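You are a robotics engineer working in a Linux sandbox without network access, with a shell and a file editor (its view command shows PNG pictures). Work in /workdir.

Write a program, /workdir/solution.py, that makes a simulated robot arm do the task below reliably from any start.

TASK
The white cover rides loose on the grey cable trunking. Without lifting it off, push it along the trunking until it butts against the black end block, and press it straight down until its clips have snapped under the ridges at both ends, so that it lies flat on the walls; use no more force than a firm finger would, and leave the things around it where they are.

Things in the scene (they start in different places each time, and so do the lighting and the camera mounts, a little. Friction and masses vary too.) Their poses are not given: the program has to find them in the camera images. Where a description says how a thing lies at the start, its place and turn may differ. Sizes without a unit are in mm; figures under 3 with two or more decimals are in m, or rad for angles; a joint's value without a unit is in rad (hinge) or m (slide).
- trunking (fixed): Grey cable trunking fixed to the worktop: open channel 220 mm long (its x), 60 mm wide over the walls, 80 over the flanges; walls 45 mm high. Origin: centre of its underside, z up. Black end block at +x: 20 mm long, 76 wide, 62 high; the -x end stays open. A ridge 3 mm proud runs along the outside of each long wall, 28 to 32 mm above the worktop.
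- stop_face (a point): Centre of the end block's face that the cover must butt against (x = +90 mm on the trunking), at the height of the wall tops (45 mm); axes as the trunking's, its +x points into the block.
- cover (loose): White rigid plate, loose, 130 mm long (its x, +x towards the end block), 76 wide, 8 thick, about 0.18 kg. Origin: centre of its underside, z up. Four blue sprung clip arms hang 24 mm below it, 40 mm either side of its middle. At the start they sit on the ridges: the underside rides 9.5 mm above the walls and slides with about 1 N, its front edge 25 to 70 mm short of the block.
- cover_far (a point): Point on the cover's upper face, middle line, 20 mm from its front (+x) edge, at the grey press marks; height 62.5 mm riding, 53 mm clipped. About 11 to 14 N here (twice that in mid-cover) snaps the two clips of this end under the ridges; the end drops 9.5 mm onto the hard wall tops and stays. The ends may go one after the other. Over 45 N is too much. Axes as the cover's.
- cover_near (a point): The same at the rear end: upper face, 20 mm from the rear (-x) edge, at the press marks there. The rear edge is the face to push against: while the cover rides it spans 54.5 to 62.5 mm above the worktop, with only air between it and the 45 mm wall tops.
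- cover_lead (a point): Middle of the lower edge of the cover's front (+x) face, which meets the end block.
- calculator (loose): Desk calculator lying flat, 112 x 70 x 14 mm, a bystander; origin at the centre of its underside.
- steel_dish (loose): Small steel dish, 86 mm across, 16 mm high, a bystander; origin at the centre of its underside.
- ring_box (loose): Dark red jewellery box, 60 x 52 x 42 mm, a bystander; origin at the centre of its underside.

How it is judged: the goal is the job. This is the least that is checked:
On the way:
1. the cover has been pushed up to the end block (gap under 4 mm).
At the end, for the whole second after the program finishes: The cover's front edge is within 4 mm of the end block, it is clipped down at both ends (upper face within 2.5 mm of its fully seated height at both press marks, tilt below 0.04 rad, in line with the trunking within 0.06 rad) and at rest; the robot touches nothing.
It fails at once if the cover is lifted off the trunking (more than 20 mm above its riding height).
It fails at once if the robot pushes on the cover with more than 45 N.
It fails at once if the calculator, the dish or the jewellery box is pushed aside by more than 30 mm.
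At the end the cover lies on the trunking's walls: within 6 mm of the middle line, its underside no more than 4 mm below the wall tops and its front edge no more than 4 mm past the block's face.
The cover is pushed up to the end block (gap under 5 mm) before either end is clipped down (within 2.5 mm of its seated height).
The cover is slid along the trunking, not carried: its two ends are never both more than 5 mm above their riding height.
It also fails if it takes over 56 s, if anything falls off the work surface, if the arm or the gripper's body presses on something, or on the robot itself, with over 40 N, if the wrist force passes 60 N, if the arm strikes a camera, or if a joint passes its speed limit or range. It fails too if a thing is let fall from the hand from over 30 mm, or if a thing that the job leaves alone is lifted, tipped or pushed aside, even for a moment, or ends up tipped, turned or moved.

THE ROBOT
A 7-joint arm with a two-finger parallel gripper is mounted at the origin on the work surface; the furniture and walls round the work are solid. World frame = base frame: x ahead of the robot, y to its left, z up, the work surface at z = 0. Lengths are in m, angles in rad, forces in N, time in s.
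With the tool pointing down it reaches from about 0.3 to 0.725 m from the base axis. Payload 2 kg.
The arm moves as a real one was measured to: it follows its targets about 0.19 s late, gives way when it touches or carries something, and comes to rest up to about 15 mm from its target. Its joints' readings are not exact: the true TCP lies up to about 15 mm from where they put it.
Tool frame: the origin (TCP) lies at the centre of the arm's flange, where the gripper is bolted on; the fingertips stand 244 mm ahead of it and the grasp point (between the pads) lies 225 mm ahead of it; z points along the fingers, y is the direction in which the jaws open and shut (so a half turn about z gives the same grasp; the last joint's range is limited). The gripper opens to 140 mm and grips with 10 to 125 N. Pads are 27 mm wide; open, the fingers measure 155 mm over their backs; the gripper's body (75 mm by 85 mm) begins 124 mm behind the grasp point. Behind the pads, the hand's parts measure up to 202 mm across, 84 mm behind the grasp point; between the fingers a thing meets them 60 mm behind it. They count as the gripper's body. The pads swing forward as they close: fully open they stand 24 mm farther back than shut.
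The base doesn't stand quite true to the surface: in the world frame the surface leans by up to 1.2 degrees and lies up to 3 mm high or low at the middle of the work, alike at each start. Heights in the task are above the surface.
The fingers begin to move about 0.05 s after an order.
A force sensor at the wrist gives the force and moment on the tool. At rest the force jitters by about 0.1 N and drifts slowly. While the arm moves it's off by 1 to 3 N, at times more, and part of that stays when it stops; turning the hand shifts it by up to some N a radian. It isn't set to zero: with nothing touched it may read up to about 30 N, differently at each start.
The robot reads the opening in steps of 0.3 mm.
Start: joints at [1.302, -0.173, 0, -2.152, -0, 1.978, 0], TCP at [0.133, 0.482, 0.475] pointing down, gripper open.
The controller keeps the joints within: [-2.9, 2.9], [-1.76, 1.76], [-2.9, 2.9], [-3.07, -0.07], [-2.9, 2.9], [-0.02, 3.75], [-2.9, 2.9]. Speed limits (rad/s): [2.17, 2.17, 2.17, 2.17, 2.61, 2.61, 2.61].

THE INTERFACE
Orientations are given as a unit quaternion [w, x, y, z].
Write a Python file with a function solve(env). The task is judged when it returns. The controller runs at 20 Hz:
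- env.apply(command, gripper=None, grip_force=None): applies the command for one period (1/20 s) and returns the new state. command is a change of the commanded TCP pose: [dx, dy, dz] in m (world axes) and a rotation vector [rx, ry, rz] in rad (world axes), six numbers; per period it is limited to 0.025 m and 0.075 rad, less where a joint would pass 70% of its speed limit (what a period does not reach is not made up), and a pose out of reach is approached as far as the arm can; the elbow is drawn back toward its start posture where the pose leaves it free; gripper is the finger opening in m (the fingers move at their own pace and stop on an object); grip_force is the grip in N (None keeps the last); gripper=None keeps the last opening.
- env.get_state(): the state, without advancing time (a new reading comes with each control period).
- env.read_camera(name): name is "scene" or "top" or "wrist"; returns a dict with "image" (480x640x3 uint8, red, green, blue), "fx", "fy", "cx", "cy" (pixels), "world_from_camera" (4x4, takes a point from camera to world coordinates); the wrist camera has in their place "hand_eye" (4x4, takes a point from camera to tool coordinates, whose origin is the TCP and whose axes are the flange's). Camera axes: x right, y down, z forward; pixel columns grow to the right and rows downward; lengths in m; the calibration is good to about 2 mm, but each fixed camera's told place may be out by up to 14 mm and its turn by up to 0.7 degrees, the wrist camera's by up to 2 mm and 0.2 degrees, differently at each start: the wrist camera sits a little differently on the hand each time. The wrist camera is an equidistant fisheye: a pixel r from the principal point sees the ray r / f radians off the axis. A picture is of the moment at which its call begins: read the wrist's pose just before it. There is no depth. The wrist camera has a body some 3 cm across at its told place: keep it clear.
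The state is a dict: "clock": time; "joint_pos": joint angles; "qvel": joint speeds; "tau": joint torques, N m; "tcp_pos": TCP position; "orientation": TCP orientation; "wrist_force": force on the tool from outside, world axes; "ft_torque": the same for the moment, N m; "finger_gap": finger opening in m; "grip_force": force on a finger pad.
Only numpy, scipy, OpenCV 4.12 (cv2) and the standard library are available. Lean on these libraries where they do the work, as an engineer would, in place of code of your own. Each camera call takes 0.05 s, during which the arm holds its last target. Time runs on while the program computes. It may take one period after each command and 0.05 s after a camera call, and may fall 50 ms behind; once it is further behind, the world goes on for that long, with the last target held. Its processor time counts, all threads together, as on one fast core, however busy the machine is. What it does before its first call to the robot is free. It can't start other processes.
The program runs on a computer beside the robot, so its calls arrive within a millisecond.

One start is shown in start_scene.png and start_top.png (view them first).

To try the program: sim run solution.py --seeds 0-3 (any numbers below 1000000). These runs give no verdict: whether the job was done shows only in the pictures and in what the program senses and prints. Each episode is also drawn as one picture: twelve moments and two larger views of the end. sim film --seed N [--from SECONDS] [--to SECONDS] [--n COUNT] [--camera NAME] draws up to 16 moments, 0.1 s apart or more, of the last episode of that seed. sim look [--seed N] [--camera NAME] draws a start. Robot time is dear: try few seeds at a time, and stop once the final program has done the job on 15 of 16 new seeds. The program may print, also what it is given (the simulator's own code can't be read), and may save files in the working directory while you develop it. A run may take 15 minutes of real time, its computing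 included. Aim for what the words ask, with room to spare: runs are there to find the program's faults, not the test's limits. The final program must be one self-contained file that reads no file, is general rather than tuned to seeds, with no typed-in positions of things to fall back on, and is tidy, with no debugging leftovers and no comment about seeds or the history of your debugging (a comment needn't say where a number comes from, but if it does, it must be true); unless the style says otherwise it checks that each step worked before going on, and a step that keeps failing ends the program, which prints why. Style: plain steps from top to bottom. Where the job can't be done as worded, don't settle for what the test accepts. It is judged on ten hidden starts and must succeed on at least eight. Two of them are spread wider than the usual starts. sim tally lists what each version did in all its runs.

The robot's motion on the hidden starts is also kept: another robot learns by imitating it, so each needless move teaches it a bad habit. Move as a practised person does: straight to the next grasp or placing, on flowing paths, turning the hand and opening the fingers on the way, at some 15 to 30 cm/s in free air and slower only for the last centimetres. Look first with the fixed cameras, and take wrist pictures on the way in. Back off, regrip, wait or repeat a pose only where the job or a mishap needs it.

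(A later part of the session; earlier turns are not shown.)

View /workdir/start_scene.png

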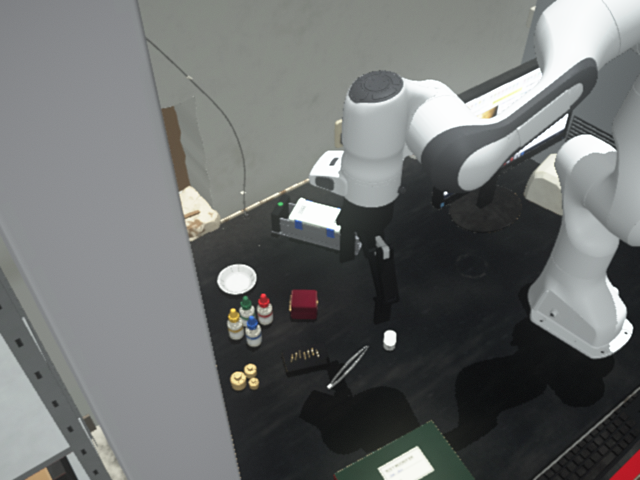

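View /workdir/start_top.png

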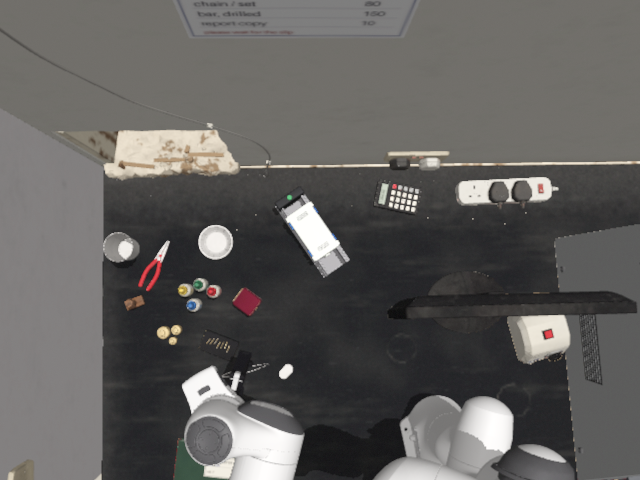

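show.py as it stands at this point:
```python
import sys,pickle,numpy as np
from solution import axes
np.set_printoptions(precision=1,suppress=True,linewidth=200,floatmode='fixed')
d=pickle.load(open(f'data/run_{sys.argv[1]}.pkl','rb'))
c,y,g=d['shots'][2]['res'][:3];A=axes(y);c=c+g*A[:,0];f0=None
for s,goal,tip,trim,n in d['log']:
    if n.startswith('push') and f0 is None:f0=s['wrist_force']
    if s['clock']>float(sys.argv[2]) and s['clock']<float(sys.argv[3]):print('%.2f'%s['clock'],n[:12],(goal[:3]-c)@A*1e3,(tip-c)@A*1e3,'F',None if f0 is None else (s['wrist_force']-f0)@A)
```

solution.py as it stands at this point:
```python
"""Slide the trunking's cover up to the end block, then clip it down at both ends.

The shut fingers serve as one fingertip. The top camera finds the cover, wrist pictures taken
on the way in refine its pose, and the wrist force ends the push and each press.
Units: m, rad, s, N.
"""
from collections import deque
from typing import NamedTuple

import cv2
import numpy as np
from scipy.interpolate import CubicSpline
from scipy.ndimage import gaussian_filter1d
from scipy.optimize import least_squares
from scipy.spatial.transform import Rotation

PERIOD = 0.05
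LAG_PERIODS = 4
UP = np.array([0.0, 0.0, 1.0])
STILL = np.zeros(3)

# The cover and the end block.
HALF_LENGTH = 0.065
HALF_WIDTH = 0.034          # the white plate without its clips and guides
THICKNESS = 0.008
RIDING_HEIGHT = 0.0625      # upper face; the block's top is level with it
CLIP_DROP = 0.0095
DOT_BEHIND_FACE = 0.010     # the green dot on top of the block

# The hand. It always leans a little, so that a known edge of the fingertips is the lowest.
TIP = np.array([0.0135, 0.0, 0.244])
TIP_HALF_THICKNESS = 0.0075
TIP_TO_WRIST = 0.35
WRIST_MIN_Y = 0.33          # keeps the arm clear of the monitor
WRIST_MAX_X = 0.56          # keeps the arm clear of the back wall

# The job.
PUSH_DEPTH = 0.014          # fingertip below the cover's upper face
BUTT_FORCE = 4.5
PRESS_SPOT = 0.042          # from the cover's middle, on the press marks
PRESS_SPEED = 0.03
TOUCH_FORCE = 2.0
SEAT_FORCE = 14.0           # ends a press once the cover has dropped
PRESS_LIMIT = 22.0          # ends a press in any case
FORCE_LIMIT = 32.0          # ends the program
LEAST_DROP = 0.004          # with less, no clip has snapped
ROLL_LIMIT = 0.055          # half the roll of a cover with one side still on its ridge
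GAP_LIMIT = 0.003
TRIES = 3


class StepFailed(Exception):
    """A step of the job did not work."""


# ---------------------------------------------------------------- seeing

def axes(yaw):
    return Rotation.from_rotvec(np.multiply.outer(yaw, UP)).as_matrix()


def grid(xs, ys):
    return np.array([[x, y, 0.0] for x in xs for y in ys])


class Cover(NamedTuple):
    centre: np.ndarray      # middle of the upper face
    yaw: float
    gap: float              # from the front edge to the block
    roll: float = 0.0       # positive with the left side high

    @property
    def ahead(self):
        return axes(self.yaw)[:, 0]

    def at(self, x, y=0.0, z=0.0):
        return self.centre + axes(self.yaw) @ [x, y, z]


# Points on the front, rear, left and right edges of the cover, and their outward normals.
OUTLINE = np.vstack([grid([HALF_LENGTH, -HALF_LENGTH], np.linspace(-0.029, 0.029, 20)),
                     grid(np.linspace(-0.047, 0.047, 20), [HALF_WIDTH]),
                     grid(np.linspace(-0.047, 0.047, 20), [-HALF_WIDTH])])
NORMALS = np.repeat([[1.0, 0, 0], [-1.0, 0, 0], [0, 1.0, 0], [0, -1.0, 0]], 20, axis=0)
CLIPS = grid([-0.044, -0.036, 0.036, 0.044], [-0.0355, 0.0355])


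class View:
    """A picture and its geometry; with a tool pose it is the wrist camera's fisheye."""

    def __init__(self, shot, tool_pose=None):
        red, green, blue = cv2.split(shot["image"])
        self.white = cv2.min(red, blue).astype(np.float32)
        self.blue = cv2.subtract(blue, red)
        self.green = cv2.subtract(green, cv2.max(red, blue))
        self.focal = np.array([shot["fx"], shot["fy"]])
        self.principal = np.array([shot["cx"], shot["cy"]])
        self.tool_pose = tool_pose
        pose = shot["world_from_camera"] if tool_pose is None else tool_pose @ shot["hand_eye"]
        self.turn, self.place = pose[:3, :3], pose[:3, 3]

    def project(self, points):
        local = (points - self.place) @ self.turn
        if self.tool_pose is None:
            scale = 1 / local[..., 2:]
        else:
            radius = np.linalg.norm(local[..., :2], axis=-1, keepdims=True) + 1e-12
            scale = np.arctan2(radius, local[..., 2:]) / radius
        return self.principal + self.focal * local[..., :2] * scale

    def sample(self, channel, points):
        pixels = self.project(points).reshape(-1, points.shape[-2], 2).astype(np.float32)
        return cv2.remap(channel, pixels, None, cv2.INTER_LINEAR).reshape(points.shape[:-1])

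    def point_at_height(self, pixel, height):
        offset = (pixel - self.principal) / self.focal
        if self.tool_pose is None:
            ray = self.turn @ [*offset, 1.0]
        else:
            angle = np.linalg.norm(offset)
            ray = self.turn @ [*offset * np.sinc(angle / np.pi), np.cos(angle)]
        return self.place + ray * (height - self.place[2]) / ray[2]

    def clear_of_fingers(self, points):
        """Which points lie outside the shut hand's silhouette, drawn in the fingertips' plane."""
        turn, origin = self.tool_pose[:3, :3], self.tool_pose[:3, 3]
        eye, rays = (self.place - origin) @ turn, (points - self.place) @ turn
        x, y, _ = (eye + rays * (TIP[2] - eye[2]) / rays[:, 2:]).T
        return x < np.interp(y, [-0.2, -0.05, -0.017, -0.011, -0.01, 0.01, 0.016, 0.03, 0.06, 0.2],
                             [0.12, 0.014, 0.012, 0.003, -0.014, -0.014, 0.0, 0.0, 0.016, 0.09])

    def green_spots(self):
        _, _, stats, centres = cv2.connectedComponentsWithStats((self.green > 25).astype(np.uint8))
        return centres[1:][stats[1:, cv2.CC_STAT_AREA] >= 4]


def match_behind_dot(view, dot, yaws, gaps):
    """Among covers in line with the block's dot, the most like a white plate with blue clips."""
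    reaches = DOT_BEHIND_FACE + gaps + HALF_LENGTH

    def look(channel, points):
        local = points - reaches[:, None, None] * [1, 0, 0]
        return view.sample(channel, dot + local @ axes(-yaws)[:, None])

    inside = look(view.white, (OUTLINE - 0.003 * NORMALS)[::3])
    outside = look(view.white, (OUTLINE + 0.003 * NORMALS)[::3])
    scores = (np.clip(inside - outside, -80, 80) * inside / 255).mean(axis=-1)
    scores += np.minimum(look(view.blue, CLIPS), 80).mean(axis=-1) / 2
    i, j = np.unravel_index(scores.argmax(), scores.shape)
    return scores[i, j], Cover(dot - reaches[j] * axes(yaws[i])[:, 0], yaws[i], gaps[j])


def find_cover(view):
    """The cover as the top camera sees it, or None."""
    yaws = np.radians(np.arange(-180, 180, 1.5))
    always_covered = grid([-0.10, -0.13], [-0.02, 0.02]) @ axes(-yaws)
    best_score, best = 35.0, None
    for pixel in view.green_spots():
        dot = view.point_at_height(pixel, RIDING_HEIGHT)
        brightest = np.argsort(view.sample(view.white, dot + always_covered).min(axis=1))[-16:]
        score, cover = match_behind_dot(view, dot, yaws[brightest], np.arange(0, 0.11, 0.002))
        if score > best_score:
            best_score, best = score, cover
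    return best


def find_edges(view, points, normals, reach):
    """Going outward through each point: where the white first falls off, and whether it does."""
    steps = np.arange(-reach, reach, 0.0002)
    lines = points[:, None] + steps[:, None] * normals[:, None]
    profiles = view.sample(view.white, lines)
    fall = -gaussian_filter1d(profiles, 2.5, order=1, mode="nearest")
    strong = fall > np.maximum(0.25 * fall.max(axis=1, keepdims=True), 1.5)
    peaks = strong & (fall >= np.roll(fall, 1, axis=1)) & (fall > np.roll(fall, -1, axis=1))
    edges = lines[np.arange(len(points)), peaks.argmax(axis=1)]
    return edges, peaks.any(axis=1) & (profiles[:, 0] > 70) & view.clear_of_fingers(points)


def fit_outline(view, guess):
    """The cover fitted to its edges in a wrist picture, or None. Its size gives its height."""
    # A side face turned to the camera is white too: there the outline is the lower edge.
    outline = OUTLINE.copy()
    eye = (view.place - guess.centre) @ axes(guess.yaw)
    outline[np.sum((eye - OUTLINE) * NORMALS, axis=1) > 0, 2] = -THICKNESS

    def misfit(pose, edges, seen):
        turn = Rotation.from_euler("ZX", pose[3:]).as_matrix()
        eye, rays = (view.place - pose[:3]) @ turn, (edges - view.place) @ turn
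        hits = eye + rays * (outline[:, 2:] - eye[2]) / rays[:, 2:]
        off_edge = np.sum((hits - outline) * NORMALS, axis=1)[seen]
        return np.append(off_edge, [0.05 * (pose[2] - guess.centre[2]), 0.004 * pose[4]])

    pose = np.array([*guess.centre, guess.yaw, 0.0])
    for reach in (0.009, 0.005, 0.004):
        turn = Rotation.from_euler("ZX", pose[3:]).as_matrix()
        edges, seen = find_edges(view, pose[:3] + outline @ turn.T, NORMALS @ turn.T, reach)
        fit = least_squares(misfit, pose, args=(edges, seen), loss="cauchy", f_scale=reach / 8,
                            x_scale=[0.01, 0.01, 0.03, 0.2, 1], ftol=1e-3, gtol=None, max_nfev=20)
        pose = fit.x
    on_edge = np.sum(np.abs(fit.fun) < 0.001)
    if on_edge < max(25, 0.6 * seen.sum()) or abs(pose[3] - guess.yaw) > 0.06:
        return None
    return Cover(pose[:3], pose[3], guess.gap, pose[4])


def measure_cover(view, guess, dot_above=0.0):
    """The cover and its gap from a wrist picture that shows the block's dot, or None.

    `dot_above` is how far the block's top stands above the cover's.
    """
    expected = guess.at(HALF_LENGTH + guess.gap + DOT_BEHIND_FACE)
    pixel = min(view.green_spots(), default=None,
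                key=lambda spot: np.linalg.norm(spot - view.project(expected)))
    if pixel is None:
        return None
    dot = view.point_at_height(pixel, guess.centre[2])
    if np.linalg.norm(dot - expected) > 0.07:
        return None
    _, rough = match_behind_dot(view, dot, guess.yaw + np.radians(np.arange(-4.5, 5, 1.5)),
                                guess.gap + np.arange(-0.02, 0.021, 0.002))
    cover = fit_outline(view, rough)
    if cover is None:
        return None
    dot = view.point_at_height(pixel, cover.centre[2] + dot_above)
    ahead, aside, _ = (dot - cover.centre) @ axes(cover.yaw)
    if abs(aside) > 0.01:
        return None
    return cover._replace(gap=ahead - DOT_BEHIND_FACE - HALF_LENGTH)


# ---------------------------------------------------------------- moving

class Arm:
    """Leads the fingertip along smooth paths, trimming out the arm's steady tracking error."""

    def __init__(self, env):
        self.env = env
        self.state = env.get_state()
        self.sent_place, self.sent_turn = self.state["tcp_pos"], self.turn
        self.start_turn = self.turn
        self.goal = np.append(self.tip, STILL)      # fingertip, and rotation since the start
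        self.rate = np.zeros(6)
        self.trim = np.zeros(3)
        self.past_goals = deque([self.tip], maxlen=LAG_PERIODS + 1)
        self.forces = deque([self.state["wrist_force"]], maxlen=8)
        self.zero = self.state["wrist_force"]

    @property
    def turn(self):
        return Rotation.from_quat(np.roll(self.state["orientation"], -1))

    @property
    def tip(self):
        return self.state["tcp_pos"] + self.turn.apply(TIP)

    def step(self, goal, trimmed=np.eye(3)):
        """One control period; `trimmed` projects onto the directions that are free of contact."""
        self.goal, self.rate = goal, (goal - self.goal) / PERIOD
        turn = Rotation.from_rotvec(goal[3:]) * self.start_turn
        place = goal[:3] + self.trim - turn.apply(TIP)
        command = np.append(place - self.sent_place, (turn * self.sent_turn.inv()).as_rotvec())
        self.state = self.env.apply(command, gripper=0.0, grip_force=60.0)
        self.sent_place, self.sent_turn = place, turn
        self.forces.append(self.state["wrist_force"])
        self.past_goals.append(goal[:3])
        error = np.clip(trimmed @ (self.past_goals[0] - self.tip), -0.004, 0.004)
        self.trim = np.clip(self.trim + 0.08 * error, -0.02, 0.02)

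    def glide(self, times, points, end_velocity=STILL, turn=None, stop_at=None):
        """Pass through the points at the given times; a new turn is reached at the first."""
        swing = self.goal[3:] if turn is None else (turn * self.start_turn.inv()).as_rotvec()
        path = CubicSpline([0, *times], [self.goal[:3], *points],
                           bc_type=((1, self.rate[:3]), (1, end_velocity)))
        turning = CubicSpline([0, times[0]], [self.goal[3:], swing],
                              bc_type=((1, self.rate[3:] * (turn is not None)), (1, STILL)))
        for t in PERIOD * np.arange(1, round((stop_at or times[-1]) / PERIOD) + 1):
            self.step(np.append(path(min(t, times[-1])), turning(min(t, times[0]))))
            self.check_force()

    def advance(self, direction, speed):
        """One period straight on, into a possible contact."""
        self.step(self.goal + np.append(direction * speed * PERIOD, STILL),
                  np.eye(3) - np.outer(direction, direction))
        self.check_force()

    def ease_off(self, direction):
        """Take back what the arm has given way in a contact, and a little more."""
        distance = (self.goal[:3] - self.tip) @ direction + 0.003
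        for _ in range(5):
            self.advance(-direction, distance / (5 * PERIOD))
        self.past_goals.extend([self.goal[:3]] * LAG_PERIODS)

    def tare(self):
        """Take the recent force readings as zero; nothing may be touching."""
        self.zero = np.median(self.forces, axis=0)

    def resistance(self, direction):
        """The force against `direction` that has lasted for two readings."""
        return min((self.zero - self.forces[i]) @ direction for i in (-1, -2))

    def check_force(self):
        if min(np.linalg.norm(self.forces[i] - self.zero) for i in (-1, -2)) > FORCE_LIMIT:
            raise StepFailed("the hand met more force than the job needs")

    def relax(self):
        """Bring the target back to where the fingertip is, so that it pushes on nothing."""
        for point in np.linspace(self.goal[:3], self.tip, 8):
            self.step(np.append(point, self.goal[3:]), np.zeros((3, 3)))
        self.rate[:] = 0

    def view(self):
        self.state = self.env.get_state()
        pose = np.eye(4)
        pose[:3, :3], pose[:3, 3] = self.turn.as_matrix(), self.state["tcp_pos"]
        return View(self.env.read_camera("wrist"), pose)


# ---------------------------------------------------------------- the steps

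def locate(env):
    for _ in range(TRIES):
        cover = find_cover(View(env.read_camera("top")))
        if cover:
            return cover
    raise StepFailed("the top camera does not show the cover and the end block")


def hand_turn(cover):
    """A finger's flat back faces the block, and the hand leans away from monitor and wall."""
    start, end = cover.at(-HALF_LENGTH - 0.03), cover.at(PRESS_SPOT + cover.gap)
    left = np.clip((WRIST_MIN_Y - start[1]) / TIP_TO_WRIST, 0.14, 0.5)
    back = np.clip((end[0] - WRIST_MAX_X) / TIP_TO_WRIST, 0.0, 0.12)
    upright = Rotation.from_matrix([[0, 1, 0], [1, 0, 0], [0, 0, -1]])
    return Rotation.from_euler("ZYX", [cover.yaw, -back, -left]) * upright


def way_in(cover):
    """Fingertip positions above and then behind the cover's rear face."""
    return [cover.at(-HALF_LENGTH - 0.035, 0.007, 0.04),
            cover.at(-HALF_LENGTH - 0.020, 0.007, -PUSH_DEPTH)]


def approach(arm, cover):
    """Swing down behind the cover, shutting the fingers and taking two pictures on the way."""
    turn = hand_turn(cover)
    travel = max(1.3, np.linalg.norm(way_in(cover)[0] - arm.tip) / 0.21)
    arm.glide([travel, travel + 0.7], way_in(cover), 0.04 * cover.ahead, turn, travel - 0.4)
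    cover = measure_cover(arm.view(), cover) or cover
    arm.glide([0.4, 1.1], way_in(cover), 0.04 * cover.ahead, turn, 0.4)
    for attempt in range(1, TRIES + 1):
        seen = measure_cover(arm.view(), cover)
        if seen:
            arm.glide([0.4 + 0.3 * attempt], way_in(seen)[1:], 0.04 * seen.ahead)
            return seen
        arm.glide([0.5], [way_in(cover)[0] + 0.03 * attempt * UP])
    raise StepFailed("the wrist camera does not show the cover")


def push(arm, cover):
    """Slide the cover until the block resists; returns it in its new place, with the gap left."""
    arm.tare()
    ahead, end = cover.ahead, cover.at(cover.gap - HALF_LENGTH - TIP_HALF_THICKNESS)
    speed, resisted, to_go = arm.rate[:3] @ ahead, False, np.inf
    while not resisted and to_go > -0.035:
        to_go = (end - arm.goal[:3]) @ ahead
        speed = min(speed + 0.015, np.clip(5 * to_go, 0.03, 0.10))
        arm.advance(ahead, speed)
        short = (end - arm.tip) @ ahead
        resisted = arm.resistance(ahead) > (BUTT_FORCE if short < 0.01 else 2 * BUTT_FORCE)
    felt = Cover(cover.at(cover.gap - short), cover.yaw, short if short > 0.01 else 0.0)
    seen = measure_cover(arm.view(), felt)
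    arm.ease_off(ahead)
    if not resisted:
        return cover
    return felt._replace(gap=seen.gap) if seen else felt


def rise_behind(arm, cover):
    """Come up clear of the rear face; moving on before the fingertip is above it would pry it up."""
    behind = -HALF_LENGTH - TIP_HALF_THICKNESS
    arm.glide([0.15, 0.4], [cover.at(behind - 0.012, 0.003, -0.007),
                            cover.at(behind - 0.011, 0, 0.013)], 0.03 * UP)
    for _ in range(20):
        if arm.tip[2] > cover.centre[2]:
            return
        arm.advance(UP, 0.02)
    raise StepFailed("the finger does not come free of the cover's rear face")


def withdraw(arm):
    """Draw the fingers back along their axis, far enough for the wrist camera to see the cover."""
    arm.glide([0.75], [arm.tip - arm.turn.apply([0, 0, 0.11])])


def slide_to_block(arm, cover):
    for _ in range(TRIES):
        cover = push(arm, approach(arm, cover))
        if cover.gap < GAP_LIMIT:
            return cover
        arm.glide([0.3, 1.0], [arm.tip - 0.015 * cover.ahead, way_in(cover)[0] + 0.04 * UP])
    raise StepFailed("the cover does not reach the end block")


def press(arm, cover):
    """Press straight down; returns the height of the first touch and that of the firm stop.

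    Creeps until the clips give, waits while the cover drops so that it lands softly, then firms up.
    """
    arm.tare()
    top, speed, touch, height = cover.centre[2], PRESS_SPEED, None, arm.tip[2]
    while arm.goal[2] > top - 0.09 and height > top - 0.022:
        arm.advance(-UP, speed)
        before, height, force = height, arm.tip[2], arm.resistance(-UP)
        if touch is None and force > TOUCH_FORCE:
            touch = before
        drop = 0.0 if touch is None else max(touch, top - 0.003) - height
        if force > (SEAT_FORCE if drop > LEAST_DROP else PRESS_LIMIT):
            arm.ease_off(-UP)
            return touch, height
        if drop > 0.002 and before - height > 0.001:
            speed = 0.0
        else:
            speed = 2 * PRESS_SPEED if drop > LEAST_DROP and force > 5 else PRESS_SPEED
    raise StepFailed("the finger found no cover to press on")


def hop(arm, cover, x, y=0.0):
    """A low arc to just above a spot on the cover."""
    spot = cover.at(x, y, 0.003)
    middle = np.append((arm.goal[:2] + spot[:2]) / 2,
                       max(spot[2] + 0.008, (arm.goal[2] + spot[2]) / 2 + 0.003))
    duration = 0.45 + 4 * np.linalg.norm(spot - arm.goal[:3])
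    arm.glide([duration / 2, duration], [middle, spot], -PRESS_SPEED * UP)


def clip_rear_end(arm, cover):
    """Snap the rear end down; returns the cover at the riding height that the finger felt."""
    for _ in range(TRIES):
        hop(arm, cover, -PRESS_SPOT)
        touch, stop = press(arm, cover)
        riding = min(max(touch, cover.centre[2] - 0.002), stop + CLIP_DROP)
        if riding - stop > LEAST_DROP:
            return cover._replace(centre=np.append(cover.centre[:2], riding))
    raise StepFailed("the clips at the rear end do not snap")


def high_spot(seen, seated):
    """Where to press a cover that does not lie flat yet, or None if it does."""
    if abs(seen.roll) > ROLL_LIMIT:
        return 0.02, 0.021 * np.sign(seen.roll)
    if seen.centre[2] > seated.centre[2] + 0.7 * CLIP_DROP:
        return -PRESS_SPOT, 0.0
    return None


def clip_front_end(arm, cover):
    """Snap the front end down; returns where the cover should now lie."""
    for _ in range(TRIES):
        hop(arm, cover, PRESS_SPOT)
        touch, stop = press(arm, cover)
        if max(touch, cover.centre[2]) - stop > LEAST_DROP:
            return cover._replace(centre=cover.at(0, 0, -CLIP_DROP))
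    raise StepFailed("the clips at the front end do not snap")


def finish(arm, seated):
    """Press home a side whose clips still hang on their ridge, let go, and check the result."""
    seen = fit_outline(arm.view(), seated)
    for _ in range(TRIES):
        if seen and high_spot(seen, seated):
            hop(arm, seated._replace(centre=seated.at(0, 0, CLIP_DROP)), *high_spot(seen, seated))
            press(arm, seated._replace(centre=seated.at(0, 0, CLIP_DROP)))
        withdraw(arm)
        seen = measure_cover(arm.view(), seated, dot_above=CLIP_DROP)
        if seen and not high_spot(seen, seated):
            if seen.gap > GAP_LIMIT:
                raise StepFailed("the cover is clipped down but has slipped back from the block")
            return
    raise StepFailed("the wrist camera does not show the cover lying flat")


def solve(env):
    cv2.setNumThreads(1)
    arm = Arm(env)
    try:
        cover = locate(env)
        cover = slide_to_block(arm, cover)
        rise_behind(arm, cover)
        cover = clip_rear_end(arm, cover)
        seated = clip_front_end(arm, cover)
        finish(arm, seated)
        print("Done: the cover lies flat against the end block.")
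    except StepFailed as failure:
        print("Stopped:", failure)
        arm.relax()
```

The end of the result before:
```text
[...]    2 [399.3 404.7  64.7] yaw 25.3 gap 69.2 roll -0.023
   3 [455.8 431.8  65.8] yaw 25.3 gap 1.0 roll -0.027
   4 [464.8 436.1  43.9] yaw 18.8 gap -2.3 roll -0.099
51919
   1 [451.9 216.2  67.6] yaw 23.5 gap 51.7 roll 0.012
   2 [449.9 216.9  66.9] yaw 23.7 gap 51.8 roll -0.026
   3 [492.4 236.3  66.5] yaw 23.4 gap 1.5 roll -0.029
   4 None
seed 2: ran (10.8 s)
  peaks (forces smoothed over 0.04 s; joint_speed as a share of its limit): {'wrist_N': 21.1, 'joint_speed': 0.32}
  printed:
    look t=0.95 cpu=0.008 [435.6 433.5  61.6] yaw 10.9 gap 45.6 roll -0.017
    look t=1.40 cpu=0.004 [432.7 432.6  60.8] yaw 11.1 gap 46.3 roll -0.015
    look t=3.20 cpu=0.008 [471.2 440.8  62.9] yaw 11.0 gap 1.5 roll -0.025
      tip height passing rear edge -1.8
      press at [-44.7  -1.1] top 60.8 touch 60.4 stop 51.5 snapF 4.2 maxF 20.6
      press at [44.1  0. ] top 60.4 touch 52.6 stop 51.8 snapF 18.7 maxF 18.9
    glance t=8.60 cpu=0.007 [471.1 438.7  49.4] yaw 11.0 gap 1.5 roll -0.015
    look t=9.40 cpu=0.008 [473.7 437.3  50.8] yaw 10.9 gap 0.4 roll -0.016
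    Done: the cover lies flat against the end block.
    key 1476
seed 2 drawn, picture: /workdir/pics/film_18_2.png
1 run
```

```bash
cd /workdir; python3 show.py 1476 2.9 8.5; sim run dev.py --seeds 3,5,7
```

```text
2.95 push/advance [-74.2   7.0 -14.0] [-79.0   7.7 -13.3] F [-4.6 -0.7  2.6]
3.00 push/advance [-72.7   7.0 -14.0] [-79.0   7.6 -14.0] F [-3.5 -1.0  3.9]
3.05 push/advance [-71.2   7.0 -14.0] [-79.1   8.0 -14.1] F [-3.6 -1.8  3.4]
3.10 push/advance [-69.7   7.0 -14.0] [-79.1   8.0 -14.1] F [-3.9 -1.5  2.8]
3.15 push/advance [-68.2   7.0 -14.0] [-79.0   7.9 -14.1] F [-4.1 -1.5  3.4]
3.20 push/advance [-66.7   7.0 -14.0] [-78.9   7.7 -14.1] F [-5.1 -1.4  3.4]
3.30 ease_off/adv [-69.8   7.0 -14.0] [-78.9   7.5 -14.1] F [-5.7 -1.4  3.7]
3.35 ease_off/adv [-72.8   7.0 -14.0] [-78.9   7.5 -14.1] F [-5.4 -1.6  4.2]
3.40 ease_off/adv [-75.9   7.0 -14.0] [-79.0   7.7 -14.1] F [-4.6 -1.7  4.0]
3.45 ease_off/adv [-78.9   7.0 -14.0] [-79.1   7.9 -14.2] F [-3.9 -1.8  3.6]
3.50 ease_off/adv [-81.9   7.0 -14.0] [-79.3   8.0 -14.2] F [-2.8 -2.1  3.7]
3.55 rise_behind/ [-85.2   6.3 -13.1] [-79.5   8.3 -14.2] F [-1.4 -2.1  3.3]
3.60 rise_behind/ [-88.5   4.7 -10.7] [-79.7   8.6 -14.2] F [-0.1 -1.4  1.9]
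3.65 rise_behind/ [-90.9   3.0  -7.0] [-80.0   8.9 -14.2] F [ 0.7 -1.4  1.1]
3.70 rise_behind/ [-92.0   1.7  -2.5] [-80.4   9.3 -14.3] F [ 0.7 -1.1  1.1]
3.75 rise_behind/ [-91.8   0.8   2.3] [-81.0   9.5 -14.3] F [ 0.4 -0.5  0.9]
3.80 rise_behind/ [-91.1   0.3   6.9] [-81.7   9.6 -13.7] F [ 0.6 -0.3  0.9]
3.85 rise_behind/ [-90.3   0.1  10.6] [-81.9   9.7 -12.1] F [-0.1 -0.4  1.3]
3.90 rise_behind/ [-89.9  -0.0  13.0] [-81.5  10.1  -9.4] F [ 0.1 -0.2  0.7]
3.95 rise_behind/ [-89.9  -0.0  14.0] [-80.6  10.5  -5.8] F [ 1.2 -0.3  0.9]
4.00 rise_behind/ [-89.9  -0.0  15.0] [-79.8  10.6  -1.8] F [1.5 0.2 0.7]
4.05 rise_behind/ [-89.9  -0.0  16.0] [-79.3  10.4   2.3] F [ 2.1 -1.8  0.2]
4.10 hop/glide [-89.2  -0.0  16.7] [-79.0  10.2   5.8] F [ 0.9 -1.2  1.2]
4.15 hop/glide [-87.1  -0.0  16.7] [-79.0   9.9   8.7] F [-0.2 -0.6  1.5]
4.20 hop/glide [-83.9  -0.0  16.2] [-79.2   9.6  10.8] F [-0.1 -0.4  1.6]
4.25 hop/glide [-79.9  -0.0  15.4] [-79.2   9.3  12.3] F [ 0.3 -0.5  1.3]
4.30 hop/glide [-75.3  -0.0  14.2] [-78.7   8.9  13.1] F [ 0.8 -0.5  1.3]
4.35 hop/glide [-70.4  -0.0  12.8] [-78.1   8.1  13.2] F [ 0.5 -0.1  0.5]
4.40 hop/glide [-65.4   0.0  11.4] [-77.1   6.8  13.1] F [ 0.2 -0.4  0.8]
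4.45 hop/glide [-60.6  -0.0   9.9] [-75.8   5.1  13.1] F [0.5 0.3 0.9]
4.50 hop/glide [-56.3  -0.0   8.4] [-73.8   3.4  13.2] F [-0.6  0.6  1.8]
4.55 hop/glide [-52.7   0.0   6.8] [-71.0   1.8  13.1] F [ 0.1 -0.4  0.9]
4.60 hop/glide [-50.0   0.0   5.3] [-67.5   0.5  12.9] F [ 0.5 -0.9  1.5]
4.65 hop/glide [-48.6   0.0   3.7] [-63.7  -0.6  12.3] F [ 0.6 -1.5  1.7]
4.70 press/advanc [-48.6   0.0   2.2] [-59.9  -1.5  11.4] F [ 0.7 -1.6  2.0]
4.75 press/advanc [-48.6   0.0   0.7] [-56.7  -2.3  10.0] F [ 1.5 -0.9  1.1]
4.80 press/advanc [-48.6   0.0  -0.8] [-54.2  -3.0   8.2] F [ 1.7 -0.6  0.6]
4.85 press/advanc [-48.6   0.0  -2.3] [-52.6  -3.4   6.2] F [ 1.4 -0.4  0.3]
4.90 press/advanc [-48.6   0.0  -3.8] [-51.9  -3.5   4.1] F [ 0.9 -1.1  0.6]
4.95 press/advanc [-48.6   0.0  -5.3] [-51.7  -3.4   2.0] F [ 0.6 -0.8  0.2]
5.00 press/advanc [-48.6   0.0  -6.8] [-51.8  -3.0   0.3] F [-0.2 -0.9  2.2]
5.05 press/advanc [-48.6   0.0  -8.3] [-51.7  -2.2  -0.5] F [-1.7 -1.2  5.0]
5.10 press/advanc [-48.6   0.0  -9.8] [-51.8  -1.5  -0.7] F [-0.4 -2.2  4.1]
5.15 press/advanc [-48.6   0.0 -11.3] [-51.9  -1.3  -0.8] F [-0.8 -2.1  4.8]
5.20 press/advanc [-48.6   0.0 -12.8] [-51.9  -1.3  -0.9] F [-0.8 -1.7  5.3]
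5.25 press/advanc [-48.6   0.0 -14.3] [-52.0  -1.3  -1.3] F [ 0.1 -0.3  3.5]
5.30 press/advanc [-48.6   0.0 -15.8] [-52.3  -0.9  -2.1] F [-0.3  0.1  3.4]
5.35 press/advanc [-48.6   0.0 -17.3] [-52.5  -0.4  -3.1] F [-0.6 -0.0  3.9]
5.40 press/advanc [-48.6   0.0 -17.3] [-52.4  -0.3  -4.2] F [-1.1 -0.8  8.2]
5.45 press/advanc [-48.6   0.0 -17.3] [-51.8  -0.3  -4.7] F [-0.8 -1.6  7.4]
5.50 press/advanc [-48.6   0.0 -20.3] [-51.4  -0.5  -5.0] F [-3.4 -1.6  9.4]
5.55 press/advanc [-48.6   0.0 -23.3] [-51.5  -0.4  -5.1] F [-3.2 -2.4  9.4]
5.60 press/advanc [-48.6   0.0 -26.3] [-51.5  -0.5  -5.1] F [-3.2 -1.9 10.1]
5.65 press/advanc [-48.6   0.0 -29.3] [-51.5  -0.5  -5.2] F [-3.1 -2.0 11.3]
5.70 press/advanc [-48.6   0.0 -32.3] [-51.5  -0.5  -5.3] F [-2.9 -2.1 13.0]
5.75 press/advanc [-48.6   0.0 -35.3] [-51.6  -0.6  -5.5] F [-3.0 -2.2 14.4]
5.80 press/advanc [-48.6   0.0 -38.3] [-51.7  -0.9  -6.2] F [-2.4 -2.0 14.4]
5.85 press/advanc [-48.6   0.0 -41.3] [-51.5  -1.4  -8.6] F [-0.4 -1.6  3.1]
5.90 press/advanc [-48.6   0.0 -41.3] [-51.0  -1.0  -9.1] F [-4.3 -3.6 13.4]
5.95 press/advanc [-48.6   0.0 -42.8] [-51.1  -1.0  -9.3] F [-5.4 -3.5 19.6]
6.00 press/advanc [-48.6   0.0 -45.8] [-51.1  -1.1  -9.3] F [-5.2 -3.5 20.0]
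6.05 ease_off/adv [-48.6   0.0 -37.9] [-51.1  -1.1  -9.3] F [-5.5 -3.4 20.6]
6.10 ease_off/adv [-48.6   0.0 -30.0] [-51.1  -1.1  -9.3] F [-5.3 -3.5 20.7]
6.15 ease_off/adv [-48.6   0.0 -22.1] [-51.0  -1.0  -9.2] F [-5.9 -3.8 18.3]
6.20 ease_off/adv [-48.6   0.0 -14.2] [-51.0  -0.9  -9.0] F [-4.3 -3.3 12.8]
6.25 ease_off/adv [-48.6   0.0  -6.3] [-50.9  -0.9  -8.8] F [-3.6 -3.1  8.1]
6.30 hop/glide [-47.6   0.0   0.5] [-50.8  -0.8  -8.5] F [-1.7 -2.4  2.7]
6.35 hop/glide [-44.9   0.0   5.5] [-50.0  -0.3  -7.9] F [ 0.2  0.2 -0.0]
6.40 hop/glide [-40.6   0.0   8.8] [-47.9   0.8  -6.1] F [-0.7 -1.1 -0.4]
6.45 hop/glide [-35.1   0.0  10.7] [-45.2   2.0  -3.2] F [ 0.6 -0.7  0.8]
6.50 hop/glide [-28.6   0.0  11.6] [-42.3   2.7   0.6] F [-0.1 -1.2  0.3]
6.55 hop/glide [-21.3   0.0  11.6] [-38.7   3.2   4.9] F [ 1.0 -0.7  0.3]
6.60 hop/glide [-13.6  -0.0  11.2] [-34.4   3.3   9.2] F [-0.9 -1.7  0.6]
6.65 hop/glide [-5.6 -0.0 10.4] [-29.2   3.1  13.0] F [-0.7 -1.2 -0.1]
6.70 hop/glide [2.3 0.0 9.7] [-23.3   2.6  15.8] F [ 0.9 -0.0  0.2]
6.75 hop/glide [10.0 -0.0  8.9] [-16.7   1.8  17.5] F [ 1.8 -0.2  1.4]
6.80 hop/glide [17.1  0.0  8.0] [-9.7  0.8 18.2] F [ 2.3 -0.1  1.1]
6.85 hop/glide [23.4  0.0  7.1] [-2.3 -0.3 17.9] F [ 1.2 -0.9  1.9]
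6.90 hop/glide [28.7  0.0  6.1] [ 5.0 -1.4 16.8] F [ 0.2 -1.0  1.8]
6.95 hop/glide [32.6 -0.0  4.9] [12.3 -2.3 15.2] F [ 1.1 -0.7  1.4]
7.00 hop/glide [35.0  0.0  3.6] [19.0 -3.1 13.1] F [ 2.0 -1.4  1.0]
7.05 hop/glide [35.6  0.0  2.5] [25.2 -3.7 10.8] F [ 1.3 -0.0  0.9]
7.10 press/advanc [35.6  0.0  1.0] [30.4 -3.9  8.2] F [ 1.4 -0.6  1.4]
7.15 press/advanc [35.6  0.0 -0.5] [34.5 -3.9  5.6] F [ 2.6 -1.0  1.6]
7.20 press/advanc [35.6  0.0 -2.0] [37.3 -3.5  2.9] F [ 1.3 -1.0  0.9]
7.25 press/advanc [35.6  0.0 -3.5] [38.9 -3.0  0.3] F [ 0.4 -1.0  0.9]
7.30 press/advanc [35.6  0.0 -5.0] [39.5 -2.3 -2.0] F [ 1.1 -0.9  1.1]
7.35 press/advanc [35.6  0.0 -6.5] [39.4 -1.5 -4.0] F [-0.0  0.0  0.3]
7.40 press/advanc [35.6  0.0 -8.0] [39.0 -0.9 -5.6] F [ 0.5 -0.3  0.4]
7.45 press/advanc [35.6  0.0 -9.5] [38.4 -0.4 -7.0] F [ 0.6 -0.8  0.6]
7.50 press/advanc [ 35.6   0.0 -11.0] [37.7 -0.1 -8.2] F [ 0.6 -0.8  2.9]
7.55 press/advanc [ 35.6   0.0 -12.5] [38.0  0.1 -8.1] F [ 0.3 -1.2  2.0]
7.60 press/advanc [ 35.6   0.0 -14.0] [37.9  0.2 -8.3] F [ 0.8 -1.0  3.7]
7.65 press/advanc [ 35.6   0.0 -15.5] [37.9  0.2 -8.3] F [ 0.3 -1.3  3.6]
7.70 press/advanc [ 35.6   0.0 -17.0] [37.9  0.2 -8.3] F [ 0.6 -0.9  4.0]
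7.75 press/advanc [ 35.6   0.0 -18.5] [37.9  0.1 -8.4] F [ 0.4 -1.2  4.5]
7.80 press/advanc [ 35.6   0.0 -20.0] [37.9  0.1 -8.4] F [ 0.4 -1.2  5.4]
7.85 press/advanc [ 35.6   0.0 -21.5] [37.9  0.1 -8.4] F [ 0.4 -1.2  6.0]
7.90 press/advanc [ 35.6   0.0 -23.0] [37.9  0.1 -8.5] F [ 0.1 -1.2  6.5]
7.95 press/advanc [ 35.6   0.0 -24.5] [37.9  0.1 -8.5] F [ 0.4 -1.2  7.5]
8.00 press/advanc [ 35.6   0.0 -27.5] [37.8  0.1 -8.6] F [ 0.5 -1.5  8.2]
8.05 press/advanc [ 35.6   0.0 -30.5] [37.8  0.1 -8.6] F [ 0.4 -1.4  9.2]
8.10 press/advanc [ 35.6   0.0 -33.5] [37.8  0.1 -8.7] F [ 0.3 -1.6 11.0]
8.15 press/advanc [ 35.6   0.0 -36.5] [37.8  0.1 -8.8] F [ 0.4 -1.6 12.2]
8.20 press/advanc [ 35.6   0.0 -39.5] [37.7  0.1 -8.8] F [ 0.2 -1.6 13.7]
8.25 press/advanc [ 35.6   0.0 -42.5] [37.7  0.1 -8.9] F [-0.2 -1.6 15.0]
8.30 press/advanc [ 35.6   0.0 -45.5] [37.7  0.1 -9.0] F [-0.2 -1.6 16.6]
8.35 press/advanc [ 35.6   0.0 -48.5] [37.7  0.0 -9.0] F [-0.4 -1.9 18.1]
8.40 ease_off/adv [ 35.6   0.0 -40.0] [37.7  0.0 -9.1] F [-0.7 -2.2 19.5]
8.45 ease_off/adv [ 35.6   0.0 -31.5] [37.7  0.1 -9.1] F [-0.9 -2.4 20.0]
seed 3: ran (11.15 s)
  peaks (forces smoothed over 0.04 s; joint_speed as a share of its limit): {'wrist_N': 19.17, 'joint_speed': 0.41}
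  printed:
    look t=0.95 cpu=0.008 [402.3 405.4  64.5] yaw 25.0 gap 69.2 roll -0.019
    look t=1.40 cpu=0.007 [399.1 404.6  65. ] yaw 25.4 gap 69.0 roll -0.016
    look t=3.45 cpu=0.011 [455.8 431.6  65.9] yaw 25.2 gap 0.9 roll -0.027
      tip height passing rear edge -5.5
      press at [-46.3  -0.6] top 65.0 touch 61.2 stop 53.3 snapF 8.1 maxF 19.3
      press at [44.2 -0.1] top 62.8 touch 52.6 stop 51.9 snapF 17.5 maxF 17.7
    glance t=8.95 cpu=0.008 [457.2 429.4  51. ] yaw 25.4 gap 0.9 roll 0.009
    look t=9.75 cpu=0.010 [459.8 428.8  51.4] yaw 24.9 gap 0.2 roll -0.016
    Done: the cover lies flat against the end block.
    key 9101
seed 5: ran (11.45 s)
  peaks (forces smoothed over 0.04 s; joint_speed as a share of its limit): {'wrist_N': 19.07, 'joint_speed': 0.32}
  printed:
    look t=1.30 cpu=0.012 [473.7 295.4  65.7] yaw 16.3 gap 71.3 roll -0.025
    look t=1.75 cpu=0.008 [472.1 295.1  65.2] yaw 16.6 gap 71.1 roll -0.019
    look t=3.90 cpu=0.011 [534.1 314.8  65.3] yaw 16.7 gap 1.6 roll -0.039
      tip height passing rear edge 14.3
      press at [-47.9  -0.4] top 65.2 touch 63.2 stop 55.6 snapF 6.9 maxF 19.1
      press at [43.9  0.1] top 63.2 touch 55.3 stop 54.5 snapF 18.7 maxF 18.9
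    glance t=9.25 cpu=0.008 [534.3 311.8  52.6] yaw 16.9 gap 1.6 roll -0.025
    look t=10.05 cpu=0.007 [537.1 310.5  53.1] yaw 16.4 gap 0.3 roll -0.010
    Done: the cover lies flat against the end block.
    key 48505
seed 7: ran (11.55 s)
  peaks (forces smoothed over 0.04 s; joint_speed as a share of its limit): {'wrist_N': 20.3, 'joint_speed': 0.26}
  printed:
    look t=1.60 cpu=0.009 [451.9 216.2  67.9] yaw 23.4 gap 51.6 roll 0.005
    look t=2.05 cpu=0.010 [449.9 216.9  67.1] yaw 23.6 gap 51.5 roll -0.019
    look t=3.95 cpu=0.008 [492.7 235.9  66.4] yaw 23.3 gap 1.3 roll -0.028
      tip height passing rear edge 13.5
      press at [-47.1  -1.5] top 67.1 touch 65.2 stop 56.6 snapF 9.7 maxF 20.7
      press at [43.4  0.8] top 65.2 touch 56.0 stop 55.5 snapF 17.4 maxF 17.7
    glance t=9.35 cpu=0.008 [493.4 233.1  54.9] yaw 23.5 gap 1.3 roll -0.016
    look t=10.15 cpu=0.008 [496.2 232.3  56.7] yaw 23.1 gap -0.2 roll 0.036
    Done: the cover lies flat against the end block.
    key 51919
seed 3 drawn, picture: /workdir/pics/film_21_3.png
seed 5 drawn, picture: /workdir/pics/film_21_5.png
seed 7 drawn, picture: /workdir/pics/film_21_7.png
3 run
```

```bash
cd /workdir; python3 show.py 9101 7.2 8.1 | cut -c1-90; python3 - <<'E'
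s=open('solution.py').read()
def rep(a,b):
    global s
    assert a in s,a
    s=s.replace(a,b)
def between(a,b,new):
    global s
    i=s.index(a);j=s.index(b,i) if b else len(s)
    s=s[:i]+new+s[j:]
between("SEAT_FORCE = 14.0","GAP_LIMIT",'''SEAT_FORCE = 14.0           # ends a press that has gone down by FULL_DROP
PRESS_LIMITS = (19, 22, 25) # end any other, one for each try
FORCE_LIMIT = 35.0          # ends the program
FULL_DROP = 0.0065
LEAST_DROP = 0.003          # with less, no clip has snapped
ROLL_LIMIT = 0.06           # about half the roll of a cover with one side still on its ridge
''')
rep("PRESS_LIMITS = (19, 22, 25) # end","PRESS_LIMITS = 19, 22, 25   # end")
rep("behind - 0.012, 0.003, -0.007","behind - 0.014, 0.003, -0.008");rep("behind - 0.011, 0, 0.013","behind - 0.016, 0, 0.012")
rep("def press(arm, cover):","def press(arm, cover, limit):")
rep("SEAT_FORCE if drop > LEAST_DROP else PRESS_LIMIT","SEAT_FORCE if drop > FULL_DROP else limit")
between("    def relax","    def view",'''    def let_go(self):
        """Stop pushing, then lift the fingertip a little."""
        stops = [self.goal[:3], self.tip, self.tip + 0.03 * UP]
        for start, end in zip(stops, stops[1:]):
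            for point in np.linspace(start, end, 10):
                self.step(np.append(point, self.goal[3:]), np.zeros((3, 3)))

''')
between("def clip_rear_end",None,'''def clip_end(arm, cover, x):
    """Snap down the end at `x`; returns the cover at the riding height that the finger felt."""
    for limit in PRESS_LIMITS:
        hop(arm, cover, x)
        touch, stop = press(arm, cover, limit)
        riding = min(max(touch, cover.centre[2] - 0.001), stop + CLIP_DROP)
        if riding - stop > LEAST_DROP:
            return cover.raised(riding - cover.centre[2])
    raise StepFailed(f"the clips at the {'front' if x > 0 else 'rear'} end do not snap")


def high_spot(seen, seated):
    """Where to press a cover that does not lie flat yet, or None if it does."""
    if abs(seen.roll) > ROLL_LIMIT:
        return 0.02, 0.021 * np.sign(seen.roll)
    if seen.centre[2] > seated.centre[2] + FULL_DROP:
        return -PRESS_SPOT, 0.0
    return None


def finish(arm, cover):
    """Press home any clips that still hang on their ridge, let go, and check the result."""
    seated = cover.raised(-CLIP_DROP)
    seen = fit_outline(arm.view(), seated)
    for limit in PRESS_LIMITS:
        if seen and high_spot(seen, seated):
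            hop(arm, cover, *high_spot(seen, seated))
            press(arm, cover, limit)
        withdraw(arm)
        seen = measure_cover(arm.view(), seated, dot_above=CLIP_DROP)
        if seen and not high_spot(seen, seated):
            if seen.gap > GAP_LIMIT:
                raise StepFailed("the cover is clipped down but has slipped back from the block")
            return
    raise StepFailed("the wrist camera does not show the cover lying flat")


def solve(env):
    cv2.setNumThreads(1)
    arm = Arm(env)
    try:
        cover = locate(env)
        cover = slide_to_block(arm, cover)
        rise_behind(arm, cover)
        cover = clip_end(arm, cover, -PRESS_SPOT)
        cover = clip_end(arm, cover, PRESS_SPOT)
        finish(arm, cover)
        print("Done: the cover lies flat against the end block.")
    except StepFailed as failure:
        print("Stopped:", failure)
        arm.let_go()
''')
rep('''@ [x, y, z]
''','''@ [x, y, z]

    def raised(self, z):
        return self._replace(centre=self.centre + z * UP)
''')
open('solution.py','w').write(s)
h=open('harness.txt').read().replace("def press(arm,cover):","def press(arm,cover,limit):").replace("_press(arm,cover)","_press(arm,cover,limit)")
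open('harness.txt','w').write(h)
open('dev.py','w').write(s+h)
open('fault.py','w').write(s.replace("hop(arm, cover, x)\n","hop(arm, cover, x - 0.008*(x<0), 0.010*(x>0))\n")+h)
E
sim run fault.py --seeds 5,7
```

```text
7.25 hop/glide [29.7  0.0  4.5] [ 9.0 -2.7 15.4] F [ 0.5 -0.9  0.9]
7.30 hop/glide [33.7  0.0  3.3] [15.9 -3.4 13.9] F [ 0.2 -1.1  0.3]
7.35 hop/glide [36.0  0.0  2.0] [22.4 -3.9 11.9] F [ 0.0 -0.5  1.1]
7.40 hop/glide [36.6  0.0  0.8] [28.2 -4.1  9.6] F [ 0.3 -0.5  0.1]
7.45 press/advanc [36.6  0.0 -0.7] [33.3 -4.2  6.9] F [ 0.7 -0.4  0.9]
7.50 press/advanc [36.6  0.0 -2.2] [37.2 -4.0  4.1] F [ 1.8 -1.4  0.7]
7.55 press/advanc [36.6  0.0 -3.7] [40.0 -3.6  1.3] F [ 1.2 -1.2 -0.2]
7.60 press/advanc [36.6  0.0 -5.2] [41.5 -3.1 -1.5] F [ 0.4 -1.1  0.9]
7.65 press/advanc [36.6  0.0 -6.7] [42.1 -2.5 -3.8] F [-1.2 -1.3  5.0]
7.70 press/advanc [36.6  0.0 -8.2] [42.3 -2.0 -4.6] F [ 0.0 -1.1  0.9]
7.75 press/advanc [36.6  0.0 -9.7] [42.1 -1.4 -5.6] F [ 0.1 -0.6  0.8]
7.80 press/advanc [ 36.6   0.0 -11.2] [41.5 -0.9 -6.8] F [-0.9 -1.5  0.8]
7.85 press/advanc [ 36.6   0.0 -12.7] [40.8 -0.5 -8.2] F [-0.4 -1.2  0.9]
7.90 press/advanc [ 36.6   0.0 -14.2] [40.1 -0.2 -9.6] F [-0.9 -0.8  1.4]
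7.95 press/advanc [ 36.6   0.0 -15.7] [ 39.5  -0.2 -10.9] F [-0.3 -0.4  1.1]
8.00 press/advanc [ 36.6   0.0 -17.2] [ 38.9  -0.2 -12.3] F [-0.5 -0.4  1.7]
8.05 press/advanc [ 36.6   0.0 -18.7] [ 39.1  -0.1 -12.4] F [-1.1 -1.5  3.6]
seed 5: ran (11.55 s)
  peaks (forces smoothed over 0.04 s; joint_speed as a share of its limit): {'wrist_N': 19.07, 'joint_speed': 0.32}
  printed:
    look t=1.30 cpu=0.008 [473.7 295.4  65.7] yaw 16.3 gap 71.3 roll -0.025
    look t=1.75 cpu=0.008 [472.1 295.1  65.2] yaw 16.6 gap 71.1 roll -0.019
    look t=3.90 cpu=0.008 [534.1 314.8  65.3] yaw 16.7 gap 1.6 roll -0.039
      tip height passing rear edge 13.4
      press at [-56.3  -0.1] top 65.2 touch 63.1 stop 54.9 snapF 5.7 maxF 19.0
      press at [43.7  9.6] top 64.2 touch 54.9 stop 54.4 snapF 18.3 maxF 18.5
    glance t=9.35 cpu=0.008 [534.3 311.9  52.6] yaw 16.8 gap 1.6 roll -0.035
    look t=10.15 cpu=0.006 [537.  310.5  53.7] yaw 16.4 gap 0.1 roll -0.005
    Done: the cover lies flat against the end block.
    key 48505
seed 7: ran (11.55 s)
  peaks (forces smoothed over 0.04 s; joint_speed as a share of its limit): {'wrist_N': 19.22, 'joint_speed': 0.26}
  printed:
    look t=1.60 cpu=0.008 [451.9 216.2  67.9] yaw 23.4 gap 51.6 roll 0.005
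    look t=2.05 cpu=0.007 [449.9 216.9  67.1] yaw 23.6 gap 51.5 roll -0.019
    look t=3.95 cpu=0.008 [492.7 235.9  66.4] yaw 23.3 gap 1.3 roll -0.028
      tip height passing rear edge 13.5
      press at [-55.5  -0.4] top 67.1 touch 64.9 stop 56.0 snapF 8.2 maxF 19.8
      press at [42.8 10.2] top 65.5 touch 55.8 stop 55.4 snapF 17.3 maxF 17.5
    glance t=9.35 cpu=0.008 [493.4 233.3  54.6] yaw 23.6 gap 1.3 roll -0.031
    look t=10.15 cpu=0.008 [496.2 232.5  56.5] yaw 23.5 gap 0.1 roll 0.039
    Done: the cover lies flat against the end block.
    key 51919
seed 5 drawn, picture: /workdir/pics/film_23_5.png
seed 7 drawn, picture: /workdir/pics/film_23_7.png
2 run
```

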